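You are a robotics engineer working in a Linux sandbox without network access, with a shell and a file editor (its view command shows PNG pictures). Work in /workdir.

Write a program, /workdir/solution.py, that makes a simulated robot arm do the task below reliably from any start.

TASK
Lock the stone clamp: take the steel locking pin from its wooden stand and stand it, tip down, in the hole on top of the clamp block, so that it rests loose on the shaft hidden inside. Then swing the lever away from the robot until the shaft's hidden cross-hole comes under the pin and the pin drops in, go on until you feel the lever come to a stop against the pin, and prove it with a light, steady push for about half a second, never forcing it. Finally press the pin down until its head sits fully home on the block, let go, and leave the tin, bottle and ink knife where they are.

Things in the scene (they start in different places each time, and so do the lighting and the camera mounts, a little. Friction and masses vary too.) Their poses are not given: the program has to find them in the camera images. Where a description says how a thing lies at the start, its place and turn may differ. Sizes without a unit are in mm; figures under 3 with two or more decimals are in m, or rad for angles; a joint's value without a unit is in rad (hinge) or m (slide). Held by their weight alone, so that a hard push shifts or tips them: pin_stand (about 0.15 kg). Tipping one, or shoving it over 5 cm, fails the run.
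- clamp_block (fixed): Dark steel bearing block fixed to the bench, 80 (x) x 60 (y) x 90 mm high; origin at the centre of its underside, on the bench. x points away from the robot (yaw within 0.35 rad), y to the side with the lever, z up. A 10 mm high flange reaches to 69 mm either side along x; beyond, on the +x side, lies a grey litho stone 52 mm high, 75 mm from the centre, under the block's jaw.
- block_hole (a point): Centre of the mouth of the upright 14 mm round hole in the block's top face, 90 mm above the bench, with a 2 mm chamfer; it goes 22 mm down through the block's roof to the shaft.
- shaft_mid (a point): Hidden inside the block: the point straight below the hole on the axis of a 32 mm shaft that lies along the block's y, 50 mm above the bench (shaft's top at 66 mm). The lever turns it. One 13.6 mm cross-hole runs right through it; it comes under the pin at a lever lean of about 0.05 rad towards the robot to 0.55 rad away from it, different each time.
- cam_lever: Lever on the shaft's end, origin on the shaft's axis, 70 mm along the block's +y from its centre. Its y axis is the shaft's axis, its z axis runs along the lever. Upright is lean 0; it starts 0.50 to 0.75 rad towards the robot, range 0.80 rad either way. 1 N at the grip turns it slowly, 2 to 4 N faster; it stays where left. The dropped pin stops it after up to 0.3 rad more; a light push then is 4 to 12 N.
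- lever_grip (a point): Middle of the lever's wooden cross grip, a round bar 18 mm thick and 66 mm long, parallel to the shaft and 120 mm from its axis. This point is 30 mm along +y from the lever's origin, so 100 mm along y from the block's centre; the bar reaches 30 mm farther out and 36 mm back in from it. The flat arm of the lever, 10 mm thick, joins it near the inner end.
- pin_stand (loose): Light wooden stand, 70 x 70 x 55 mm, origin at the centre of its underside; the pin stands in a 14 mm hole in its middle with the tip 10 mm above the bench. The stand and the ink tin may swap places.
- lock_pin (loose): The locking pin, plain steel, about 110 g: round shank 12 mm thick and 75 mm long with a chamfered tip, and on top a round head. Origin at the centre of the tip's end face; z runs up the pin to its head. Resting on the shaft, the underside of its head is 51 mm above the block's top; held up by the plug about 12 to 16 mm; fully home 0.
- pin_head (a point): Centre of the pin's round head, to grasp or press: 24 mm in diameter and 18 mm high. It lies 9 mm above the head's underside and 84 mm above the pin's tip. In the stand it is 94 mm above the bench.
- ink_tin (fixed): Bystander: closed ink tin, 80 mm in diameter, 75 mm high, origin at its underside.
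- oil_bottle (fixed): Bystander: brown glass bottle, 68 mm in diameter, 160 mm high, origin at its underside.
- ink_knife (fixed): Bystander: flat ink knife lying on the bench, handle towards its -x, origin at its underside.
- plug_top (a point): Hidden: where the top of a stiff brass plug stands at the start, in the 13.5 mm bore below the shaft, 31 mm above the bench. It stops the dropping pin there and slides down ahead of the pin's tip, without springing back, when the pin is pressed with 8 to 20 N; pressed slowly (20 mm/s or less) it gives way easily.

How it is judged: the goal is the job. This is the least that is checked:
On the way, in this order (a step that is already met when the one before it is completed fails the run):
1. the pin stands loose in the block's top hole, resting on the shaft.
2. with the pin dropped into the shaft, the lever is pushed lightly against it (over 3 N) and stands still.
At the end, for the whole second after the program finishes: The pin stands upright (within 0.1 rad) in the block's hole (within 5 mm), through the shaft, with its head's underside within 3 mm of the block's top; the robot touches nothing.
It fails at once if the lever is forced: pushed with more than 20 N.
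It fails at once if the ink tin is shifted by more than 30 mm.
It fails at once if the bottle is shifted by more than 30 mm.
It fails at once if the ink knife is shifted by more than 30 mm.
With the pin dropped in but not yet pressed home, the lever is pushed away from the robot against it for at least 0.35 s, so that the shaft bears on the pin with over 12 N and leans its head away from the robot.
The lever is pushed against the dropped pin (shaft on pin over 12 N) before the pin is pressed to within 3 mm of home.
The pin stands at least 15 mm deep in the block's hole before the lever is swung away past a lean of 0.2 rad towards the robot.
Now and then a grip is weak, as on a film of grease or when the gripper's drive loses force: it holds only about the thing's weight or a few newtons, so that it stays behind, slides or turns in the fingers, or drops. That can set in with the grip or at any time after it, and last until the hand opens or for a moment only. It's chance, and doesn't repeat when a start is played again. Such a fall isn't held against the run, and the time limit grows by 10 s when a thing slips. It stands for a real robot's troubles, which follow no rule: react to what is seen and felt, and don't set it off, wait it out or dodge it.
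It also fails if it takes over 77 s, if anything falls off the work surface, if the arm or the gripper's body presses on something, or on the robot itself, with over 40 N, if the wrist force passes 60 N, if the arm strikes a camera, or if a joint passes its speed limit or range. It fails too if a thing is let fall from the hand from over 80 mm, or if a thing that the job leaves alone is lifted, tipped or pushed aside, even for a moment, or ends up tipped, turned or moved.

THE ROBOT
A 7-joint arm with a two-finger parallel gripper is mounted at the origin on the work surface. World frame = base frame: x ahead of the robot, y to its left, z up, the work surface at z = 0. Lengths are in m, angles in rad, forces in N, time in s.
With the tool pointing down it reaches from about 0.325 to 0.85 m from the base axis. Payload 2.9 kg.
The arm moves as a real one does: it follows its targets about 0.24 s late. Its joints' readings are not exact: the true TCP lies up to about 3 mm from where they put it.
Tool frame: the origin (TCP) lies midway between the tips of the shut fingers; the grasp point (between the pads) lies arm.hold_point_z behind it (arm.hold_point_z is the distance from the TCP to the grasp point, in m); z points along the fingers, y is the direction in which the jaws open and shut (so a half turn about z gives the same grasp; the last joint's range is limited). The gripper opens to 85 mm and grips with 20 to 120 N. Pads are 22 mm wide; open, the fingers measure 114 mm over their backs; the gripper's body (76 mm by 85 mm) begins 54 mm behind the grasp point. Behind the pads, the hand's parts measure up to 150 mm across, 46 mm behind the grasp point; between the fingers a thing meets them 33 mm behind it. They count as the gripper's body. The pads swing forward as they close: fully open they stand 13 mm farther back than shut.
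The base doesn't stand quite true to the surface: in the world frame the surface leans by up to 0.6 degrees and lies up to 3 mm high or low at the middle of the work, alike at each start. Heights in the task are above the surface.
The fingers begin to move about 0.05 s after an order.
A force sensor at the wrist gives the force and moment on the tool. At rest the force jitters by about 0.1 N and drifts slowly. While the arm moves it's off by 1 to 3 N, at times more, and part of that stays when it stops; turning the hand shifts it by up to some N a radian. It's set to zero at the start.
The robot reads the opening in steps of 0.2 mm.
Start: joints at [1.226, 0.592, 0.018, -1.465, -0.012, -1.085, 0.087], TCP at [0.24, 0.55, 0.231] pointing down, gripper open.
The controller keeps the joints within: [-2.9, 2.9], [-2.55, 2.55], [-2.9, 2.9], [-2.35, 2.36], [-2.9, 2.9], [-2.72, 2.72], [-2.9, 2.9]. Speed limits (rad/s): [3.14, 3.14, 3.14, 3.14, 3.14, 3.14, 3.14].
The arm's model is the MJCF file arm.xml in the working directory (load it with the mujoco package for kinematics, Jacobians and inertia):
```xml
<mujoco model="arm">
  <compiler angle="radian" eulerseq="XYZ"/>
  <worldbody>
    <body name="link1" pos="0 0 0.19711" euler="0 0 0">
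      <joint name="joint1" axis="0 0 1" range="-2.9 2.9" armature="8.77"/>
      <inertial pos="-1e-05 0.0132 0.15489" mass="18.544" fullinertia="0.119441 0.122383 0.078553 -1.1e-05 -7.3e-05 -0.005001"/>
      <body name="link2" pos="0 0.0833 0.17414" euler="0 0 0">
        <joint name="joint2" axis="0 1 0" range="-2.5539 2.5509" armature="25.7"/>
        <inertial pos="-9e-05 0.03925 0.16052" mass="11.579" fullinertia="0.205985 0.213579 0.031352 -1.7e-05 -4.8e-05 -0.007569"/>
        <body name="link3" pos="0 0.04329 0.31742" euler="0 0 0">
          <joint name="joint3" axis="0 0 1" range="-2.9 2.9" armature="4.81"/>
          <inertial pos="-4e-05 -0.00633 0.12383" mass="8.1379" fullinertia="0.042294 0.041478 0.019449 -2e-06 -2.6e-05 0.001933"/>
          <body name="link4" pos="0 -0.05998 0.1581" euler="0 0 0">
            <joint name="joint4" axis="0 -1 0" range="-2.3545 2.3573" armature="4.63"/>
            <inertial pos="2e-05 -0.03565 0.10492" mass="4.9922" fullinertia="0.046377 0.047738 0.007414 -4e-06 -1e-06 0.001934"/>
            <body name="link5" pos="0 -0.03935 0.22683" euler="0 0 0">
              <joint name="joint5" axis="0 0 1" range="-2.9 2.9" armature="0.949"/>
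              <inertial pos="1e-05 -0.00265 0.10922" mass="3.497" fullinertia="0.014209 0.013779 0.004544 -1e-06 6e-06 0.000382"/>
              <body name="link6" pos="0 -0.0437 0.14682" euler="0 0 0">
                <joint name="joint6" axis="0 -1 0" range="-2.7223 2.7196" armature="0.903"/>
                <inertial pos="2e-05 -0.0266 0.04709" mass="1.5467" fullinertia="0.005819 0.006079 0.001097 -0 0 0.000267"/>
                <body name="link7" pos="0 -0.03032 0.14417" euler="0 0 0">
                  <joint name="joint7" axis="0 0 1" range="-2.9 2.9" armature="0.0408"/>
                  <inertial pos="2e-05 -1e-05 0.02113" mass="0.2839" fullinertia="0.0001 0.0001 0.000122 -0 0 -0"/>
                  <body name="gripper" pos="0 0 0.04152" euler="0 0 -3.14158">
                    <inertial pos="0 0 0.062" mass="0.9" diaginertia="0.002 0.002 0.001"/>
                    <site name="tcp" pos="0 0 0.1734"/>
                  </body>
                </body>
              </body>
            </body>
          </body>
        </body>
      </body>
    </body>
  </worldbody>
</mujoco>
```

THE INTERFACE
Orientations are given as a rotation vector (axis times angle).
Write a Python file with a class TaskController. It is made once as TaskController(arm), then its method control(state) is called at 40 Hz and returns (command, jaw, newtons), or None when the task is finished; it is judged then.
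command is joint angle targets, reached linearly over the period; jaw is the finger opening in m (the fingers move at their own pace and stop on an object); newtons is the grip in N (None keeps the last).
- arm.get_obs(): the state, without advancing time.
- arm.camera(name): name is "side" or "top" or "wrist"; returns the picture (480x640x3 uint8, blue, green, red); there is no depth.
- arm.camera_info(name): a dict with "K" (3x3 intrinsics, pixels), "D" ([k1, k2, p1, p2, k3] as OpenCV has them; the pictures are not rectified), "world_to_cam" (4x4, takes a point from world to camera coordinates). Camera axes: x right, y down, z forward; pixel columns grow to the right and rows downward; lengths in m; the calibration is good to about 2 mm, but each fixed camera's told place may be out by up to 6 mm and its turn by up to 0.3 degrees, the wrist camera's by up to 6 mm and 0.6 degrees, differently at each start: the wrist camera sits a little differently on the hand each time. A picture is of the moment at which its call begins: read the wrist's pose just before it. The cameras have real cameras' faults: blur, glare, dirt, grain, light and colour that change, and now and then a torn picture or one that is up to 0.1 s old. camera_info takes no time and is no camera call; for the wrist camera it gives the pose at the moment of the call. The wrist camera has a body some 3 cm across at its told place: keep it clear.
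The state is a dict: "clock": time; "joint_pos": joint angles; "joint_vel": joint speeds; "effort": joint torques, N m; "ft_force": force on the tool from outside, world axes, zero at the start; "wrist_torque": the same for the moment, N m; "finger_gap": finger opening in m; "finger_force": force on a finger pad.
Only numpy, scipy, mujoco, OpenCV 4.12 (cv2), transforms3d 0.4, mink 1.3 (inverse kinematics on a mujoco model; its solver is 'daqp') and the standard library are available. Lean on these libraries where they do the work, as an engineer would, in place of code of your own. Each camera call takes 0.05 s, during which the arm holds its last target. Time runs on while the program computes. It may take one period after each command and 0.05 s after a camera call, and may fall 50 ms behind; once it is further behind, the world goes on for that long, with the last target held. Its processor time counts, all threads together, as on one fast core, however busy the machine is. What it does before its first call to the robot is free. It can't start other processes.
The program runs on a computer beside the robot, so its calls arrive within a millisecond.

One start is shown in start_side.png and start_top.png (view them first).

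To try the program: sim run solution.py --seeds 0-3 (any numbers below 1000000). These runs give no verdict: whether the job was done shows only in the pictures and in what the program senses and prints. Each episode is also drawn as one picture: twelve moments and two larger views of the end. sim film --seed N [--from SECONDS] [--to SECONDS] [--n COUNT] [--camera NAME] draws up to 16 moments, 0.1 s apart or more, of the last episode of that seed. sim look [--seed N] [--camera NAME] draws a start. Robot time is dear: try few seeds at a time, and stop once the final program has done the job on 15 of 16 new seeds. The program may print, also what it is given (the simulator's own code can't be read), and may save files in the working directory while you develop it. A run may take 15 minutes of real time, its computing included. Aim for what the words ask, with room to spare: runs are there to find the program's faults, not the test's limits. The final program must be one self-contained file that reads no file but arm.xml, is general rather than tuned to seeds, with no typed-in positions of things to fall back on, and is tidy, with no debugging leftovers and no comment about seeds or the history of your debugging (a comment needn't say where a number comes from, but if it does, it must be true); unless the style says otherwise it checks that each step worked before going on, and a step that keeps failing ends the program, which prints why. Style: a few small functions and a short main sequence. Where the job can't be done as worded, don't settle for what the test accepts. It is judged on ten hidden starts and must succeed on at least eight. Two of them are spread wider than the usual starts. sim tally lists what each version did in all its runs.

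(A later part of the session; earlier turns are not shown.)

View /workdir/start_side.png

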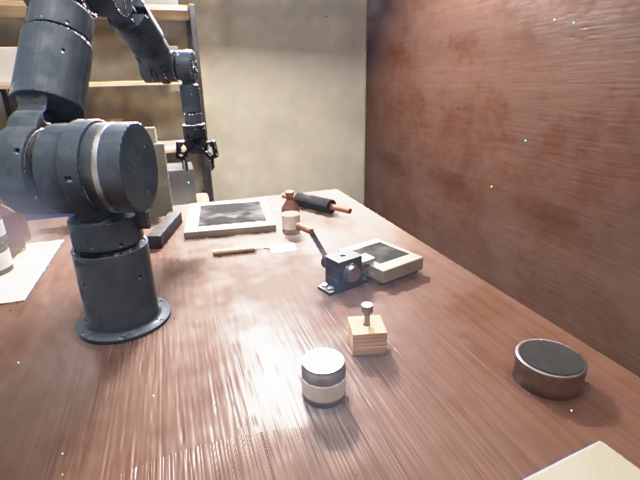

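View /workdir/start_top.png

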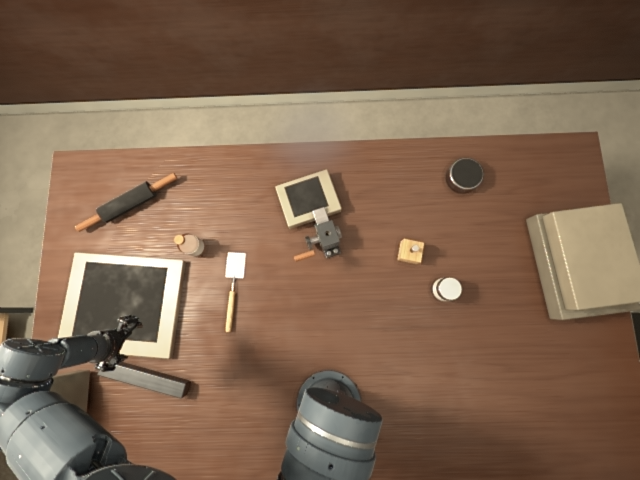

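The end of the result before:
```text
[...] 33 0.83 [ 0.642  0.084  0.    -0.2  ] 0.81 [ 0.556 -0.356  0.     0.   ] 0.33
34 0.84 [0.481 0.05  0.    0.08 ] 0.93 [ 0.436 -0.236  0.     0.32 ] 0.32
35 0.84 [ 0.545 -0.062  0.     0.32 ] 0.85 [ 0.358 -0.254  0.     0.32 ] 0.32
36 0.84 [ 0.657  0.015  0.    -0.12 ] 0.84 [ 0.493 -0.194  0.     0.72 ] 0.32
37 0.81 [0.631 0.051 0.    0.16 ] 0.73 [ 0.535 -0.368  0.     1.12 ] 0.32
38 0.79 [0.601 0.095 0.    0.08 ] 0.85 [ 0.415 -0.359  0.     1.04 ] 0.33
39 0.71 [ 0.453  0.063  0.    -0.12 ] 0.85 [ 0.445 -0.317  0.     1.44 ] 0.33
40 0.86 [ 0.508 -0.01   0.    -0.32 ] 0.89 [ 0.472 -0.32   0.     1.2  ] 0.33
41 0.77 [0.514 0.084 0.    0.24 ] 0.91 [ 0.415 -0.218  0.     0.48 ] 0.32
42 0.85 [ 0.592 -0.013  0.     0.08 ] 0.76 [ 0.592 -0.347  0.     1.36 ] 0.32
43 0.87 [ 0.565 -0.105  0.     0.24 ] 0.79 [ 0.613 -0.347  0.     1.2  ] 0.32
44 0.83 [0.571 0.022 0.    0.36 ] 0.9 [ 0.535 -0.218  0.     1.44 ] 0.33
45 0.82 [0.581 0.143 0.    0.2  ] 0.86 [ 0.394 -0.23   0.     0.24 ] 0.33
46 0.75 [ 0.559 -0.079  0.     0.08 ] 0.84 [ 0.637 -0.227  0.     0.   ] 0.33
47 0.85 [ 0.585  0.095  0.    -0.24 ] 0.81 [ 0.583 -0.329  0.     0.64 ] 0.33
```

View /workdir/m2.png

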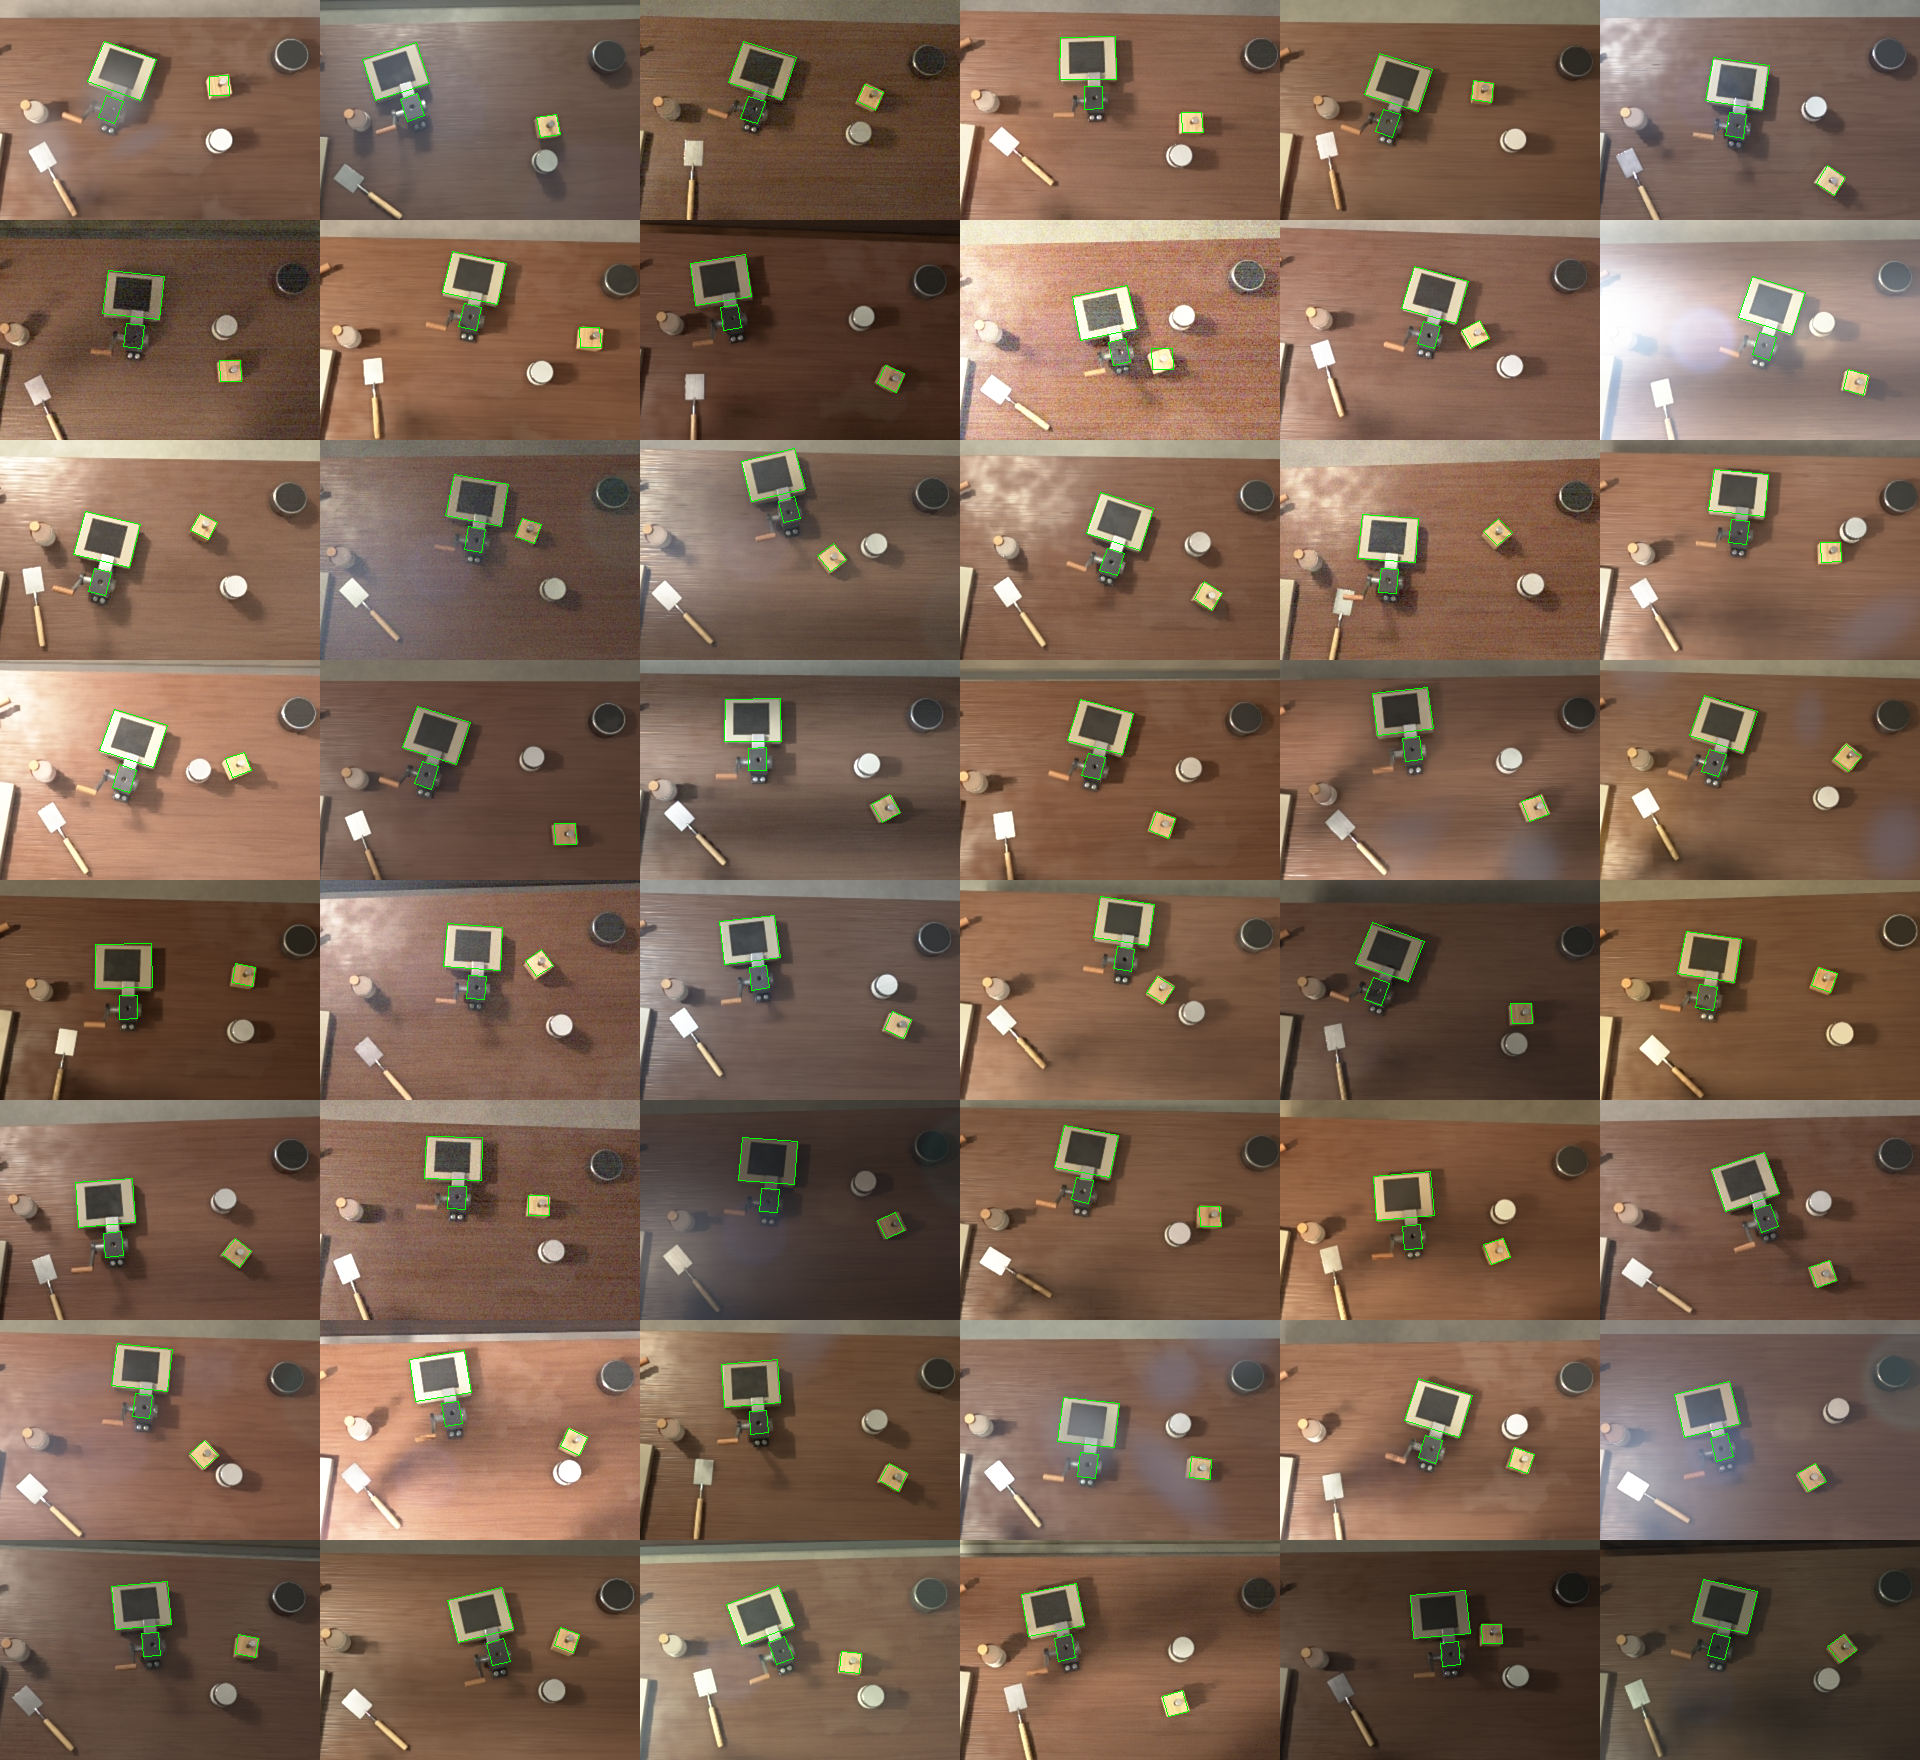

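```bash
cd /workdir; cat base.py > probe.py; cat >> probe.py <<'E'
import pickle
def main(hand):
    top=snap(hand.arm,'top'); side=snap(hand.arm,'side')
    (_,b),(_,s)=survey(top); V=[]
    for spot,yaw in [(place(b,[.11,.02,0]),1.5),(b[:3],1.5),(b[:3],-1.5),(place(b,[.11,.02,0]),-1.5),(s[:3],-1.5),(s[:3],1.5)]:
        V.append((yield from look(hand,spot,.2,yaw))); print(hand.state['clock'],(hand.position-hand.target).round(4),hand.command.q.round(2))
    n='d/v%05d.pk'%(top.to_cam[2,3]*1e4); print(n)
    pickle.dump((b,s,[tuple(v) for v in [top,side]+V]),open(n,'wb'))
class TaskController:
    def __init__(self, arm):
        self.hand = Hand(arm); self.steps = main(self.hand)
    def control(self, state):
        self.hand.sense(state)
        try: next(self.steps)
        except StopIteration: return None
        return self.hand.command.q, self.hand.jaw, 60
E
sim run probe.py --seeds 0,1,2,4,5,21,23,29 | tee o.txt; python - <<'E'
import re,os,pickle,cv2,numpy as np
rows=[]
for s,f in re.findall(r'seed (\d+): ran.*?(d/v\d+.pk)',open('o.txt').read(),re.S):
    os.rename(f,f'd/w{s}.pk'); V=pickle.load(open(f'd/w{s}.pk','rb'))[2]
    rows.append(np.hstack([cv2.resize(np.uint8((v[0]/255)**(.4 if v[0].mean()<30 else 1)*255),(320,240),interpolation=cv2.INTER_AREA) for v in V[2:]]))
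cv2.imwrite('m.png',np.vstack(rows))
E
```

View /workdir/m.png

```text
seed 0: ran (17.07 s, 0.12 s of it while the program computed)
  peaks (forces smoothed over 0.04 s; joint_speed as a share of its limit): {'wrist_N': 2.03, 'joint_speed': 0.82}
  printed:
    4.05 [-0.      0.0005  0.    ] [ 0.09  0.76  0.02 -1.24 -0.02 -1.14 -1.39]
    5.55 [ 0.0005 -0.0011 -0.0003] [ 0.15  0.56  0.02 -1.62 -0.01 -0.96 -1.33]
    8.6 [-0.0001  0.0003 -0.0001] [ 0.4   0.65  0.02 -1.46 -0.01 -1.04  1.93]
    10.1 [-0.0004  0.0013  0.0013] [ 0.32  0.85  0.02 -1.07 -0.02 -1.23  1.84]
    12.575 [-0.0002 -0.0005  0.0003] [-0.19  0.8   0.02 -1.16 -0.02 -1.18  1.33]
    15.625 [-0.0003 -0.0004 -0.0001] [-0.42  0.9   0.02 -0.96 -0.02 -1.28 -1.9 ]
    d/v11641.pk
seed 1: ran (17.44 s, 0.14 s of it while the program computed)
  peaks (forces smoothed over 0.04 s; joint_speed as a share of its limit): {'wrist_N': 1.96, 'joint_speed': 0.82}
  printed:
    3.6417 [-0.0002  0.0006  0.0001] [ 0.31  0.81  0.02 -1.14 -0.02 -1.19 -1.17]
    5.1417 [ 0.0005 -0.0004 -0.0004] [ 0.28  0.6   0.02 -1.54 -0.01 -1.   -1.2 ]
    8.1917 [-0.0001  0.0004 -0.0001] [ 0.51  0.73  0.02 -1.3  -0.01 -1.11  2.03]
    9.6917 [-0.0005  0.0007  0.001 ] [ 0.51  0.99  0.02 -0.77 -0.02 -1.38  2.02]
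    12.9417 [-0.0004 -0.0006  0.0002] [-0.27  0.54  0.02 -1.66 -0.01 -0.94  1.25]
    15.9917 [ 0.0004  0.0006 -0.0002] [-0.54  0.65  0.02 -1.46 -0.01 -1.04 -2.02]
    d/v11835.pk
seed 2: ran (17.27 s, 0.12 s of it while the program computed)
  peaks (forces smoothed over 0.04 s; joint_speed as a share of its limit): {'wrist_N': 1.98, 'joint_speed': 0.82}
  printed:
    4.05 [-0.      0.0005  0.0001] [ 0.1   0.77  0.02 -1.22 -0.02 -1.15 -1.38]
    5.55 [ 0.0005 -0.0011 -0.0003] [ 0.14  0.57  0.02 -1.61 -0.01 -0.97 -1.34]
    8.6 [-0.0001  0.0003 -0.0001] [ 0.39  0.65  0.02 -1.45 -0.01 -1.04  1.92]
    10.1 [-0.0005  0.0014  0.0011] [ 0.32  0.86  0.02 -1.04 -0.02 -1.24  1.84]
    12.775 [-0.0003 -0.0007  0.0003] [-0.26  0.77  0.02 -1.22 -0.02 -1.15  1.26]
    15.825 [-0.0005 -0.0005 -0.0001] [-0.49  0.89  0.02 -0.98 -0.02 -1.27 -1.97]
    d/v11894.pk
seed 4: ran (16.67 s, 0.12 s of it while the program computed)
  peaks (forces smoothed over 0.04 s; joint_speed as a share of its limit): {'wrist_N': 2.07, 'joint_speed': 0.82}
  printed:
    3.8167 [-0.0001  0.0004  0.0001] [ 0.16  0.68  0.02 -1.39 -0.01 -1.07 -1.32]
    5.3167 [ 0.0005 -0.0011 -0.0003] [ 0.21  0.49  0.02 -1.75 -0.01 -0.9  -1.26]
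    8.3667 [-0.0001  0.0002 -0.0001] [ 0.48  0.59  0.02 -1.56 -0.01 -0.99  2.  ]
    9.8667 [-0.0004  0.0011  0.0012] [ 0.39  0.78  0.02 -1.2  -0.02 -1.16  1.91]
    12.1667 [0.0002 0.0007 0.0001] [-0.08  0.74  0.02 -1.28 -0.01 -1.12  1.44]
    15.2167 [-0.0002 -0.0002  0.    ] [-0.32  0.79  0.02 -1.17 -0.02 -1.17 -1.8 ]
    d/v11857.pk
seed 5: ran (17.47 s, 0.14 s of it while the program computed)
  peaks (forces smoothed over 0.04 s; joint_speed as a share of its limit): {'wrist_N': 2.12, 'joint_speed': 0.84}
  printed:
    4.1167 [-0.      0.0003  0.0001] [ 0.    0.64  0.02 -1.47 -0.01 -1.03 -1.47]
    5.6167 [ 0.0003 -0.001  -0.0002] [ 0.    0.45  0.02 -1.82 -0.01 -0.87 -1.47]
    8.6667 [ 0.0001 -0.0002 -0.    ] [ 0.31  0.5   0.02 -1.73 -0.01 -0.91  1.83]
    10.1667 [-0.0005  0.0014  0.001 ] [ 0.26  0.69  0.02 -1.37 -0.01 -1.08  1.78]
    12.9667 [-0.0001 -0.0002  0.0001] [-0.44  0.25  0.02 -2.14 -0.01 -0.75  1.09]
    16.0167 [ 0.0009  0.001  -0.0003] [-0.78  0.41  0.02 -1.89 -0.01 -0.84 -2.25]
    d/v11798.pk
seed 21: ran (17.49 s, 0.14 s of it while the program computed)
  peaks (forces smoothed over 0.04 s; joint_speed as a share of its limit): {'wrist_N': 1.96, 'joint_speed': 0.84}
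  printed:
    4.3667 [0.0001 0.0006 0.    ] [-0.02  0.82  0.02 -1.12 -0.02 -1.2  -1.5 ]
    5.8667 [ 0.0003 -0.001  -0.0004] [-0.01  0.6   0.02 -1.54 -0.01 -1.   -1.48]
    8.9167 [ 0.      0.0001 -0.0001] [ 0.26  0.65  0.02 -1.45 -0.01 -1.04  1.78]
    10.4167 [-0.0004  0.0018  0.001 ] [ 0.2   0.87  0.02 -1.02 -0.02 -1.25  1.72]
    12.9917 [-0.0003 -0.0007  0.0001] [-0.17  0.31  0.02 -2.04 -0.01 -0.79  1.36]
    16.0417 [ 0.0003  0.0006 -0.0002] [-0.53  0.4   0.02 -1.89 -0.01 -0.84 -2.  ]
    d/v11740.pk
seed 23: ran (17.47 s, 0.09 s of it while the program computed)
  peaks (forces smoothed over 0.04 s; joint_speed as a share of its limit): {'wrist_N': 2.02, 'joint_speed': 0.82}
  printed:
    4.0167 [-0.      0.0005  0.0001] [ 0.1   0.77  0.02 -1.23 -0.02 -1.15 -1.38]
    5.5167 [ 0.0005 -0.0011 -0.0003] [ 0.14  0.56  0.02 -1.62 -0.01 -0.96 -1.34]
    8.5667 [-0.0001  0.0002 -0.0001] [ 0.4   0.65  0.02 -1.46 -0.01 -1.04  1.92]
    10.0667 [-0.0005  0.0015  0.0012] [ 0.32  0.86  0.02 -1.05 -0.02 -1.24  1.84]
    12.9667 [-0.0004 -0.0008  0.0003] [-0.35  0.75  0.02 -1.25 -0.02 -1.14  1.17]
    16.0167 [-0.0002  0.0001 -0.0003] [-0.57  0.9   0.02 -0.96 -0.02 -1.28 -2.05]
    d/v12104.pk
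seed 29: ran (16.97 s, 0.1 s of it while the program computed)
  peaks (forces smoothed over 0.04 s; joint_speed as a share of its limit): {'wrist_N': 2.04, 'joint_speed': 0.82}
  printed:
    3.75 [-0.0001  0.0005  0.0001] [ 0.19  0.72  0.02 -1.32 -0.01 -1.1  -1.28]
    5.25 [ 0.0006 -0.0011 -0.0003] [ 0.23  0.52  0.02 -1.7  -0.01 -0.93 -1.25]
    8.3 [-0.0001  0.0003 -0.0001] [ 0.49  0.63  0.02 -1.5  -0.01 -1.02  2.01]
    9.8 [-0.0005  0.0012  0.0012] [ 0.41  0.83  0.02 -1.1  -0.02 -1.21  1.93]
    12.475 [0.0004 0.0001 0.0001] [-0.19  0.68  0.02 -1.4  -0.01 -1.06  1.33]
    15.525 [-0.0002 -0.0005 -0.0002] [-0.43  0.76  0.02 -1.23 -0.02 -1.15 -1.91]
    d/v11723.pk
seed 0 drawn, picture: /workdir/pics/film_14_0.png
seed 1 drawn, picture: /workdir/pics/film_14_1.png
seed 2 drawn, picture: /workdir/pics/film_14_2.png
seed 4 drawn, picture: /workdir/pics/film_14_4.png
seed 5 drawn, picture: /workdir/pics/film_14_5.png
seed 21 drawn, picture: /workdir/pics/film_14_21.png
seed 23 drawn, picture: /workdir/pics/film_14_23.png
seed 29 drawn, picture: /workdir/pics/film_14_29.png
8 run
```

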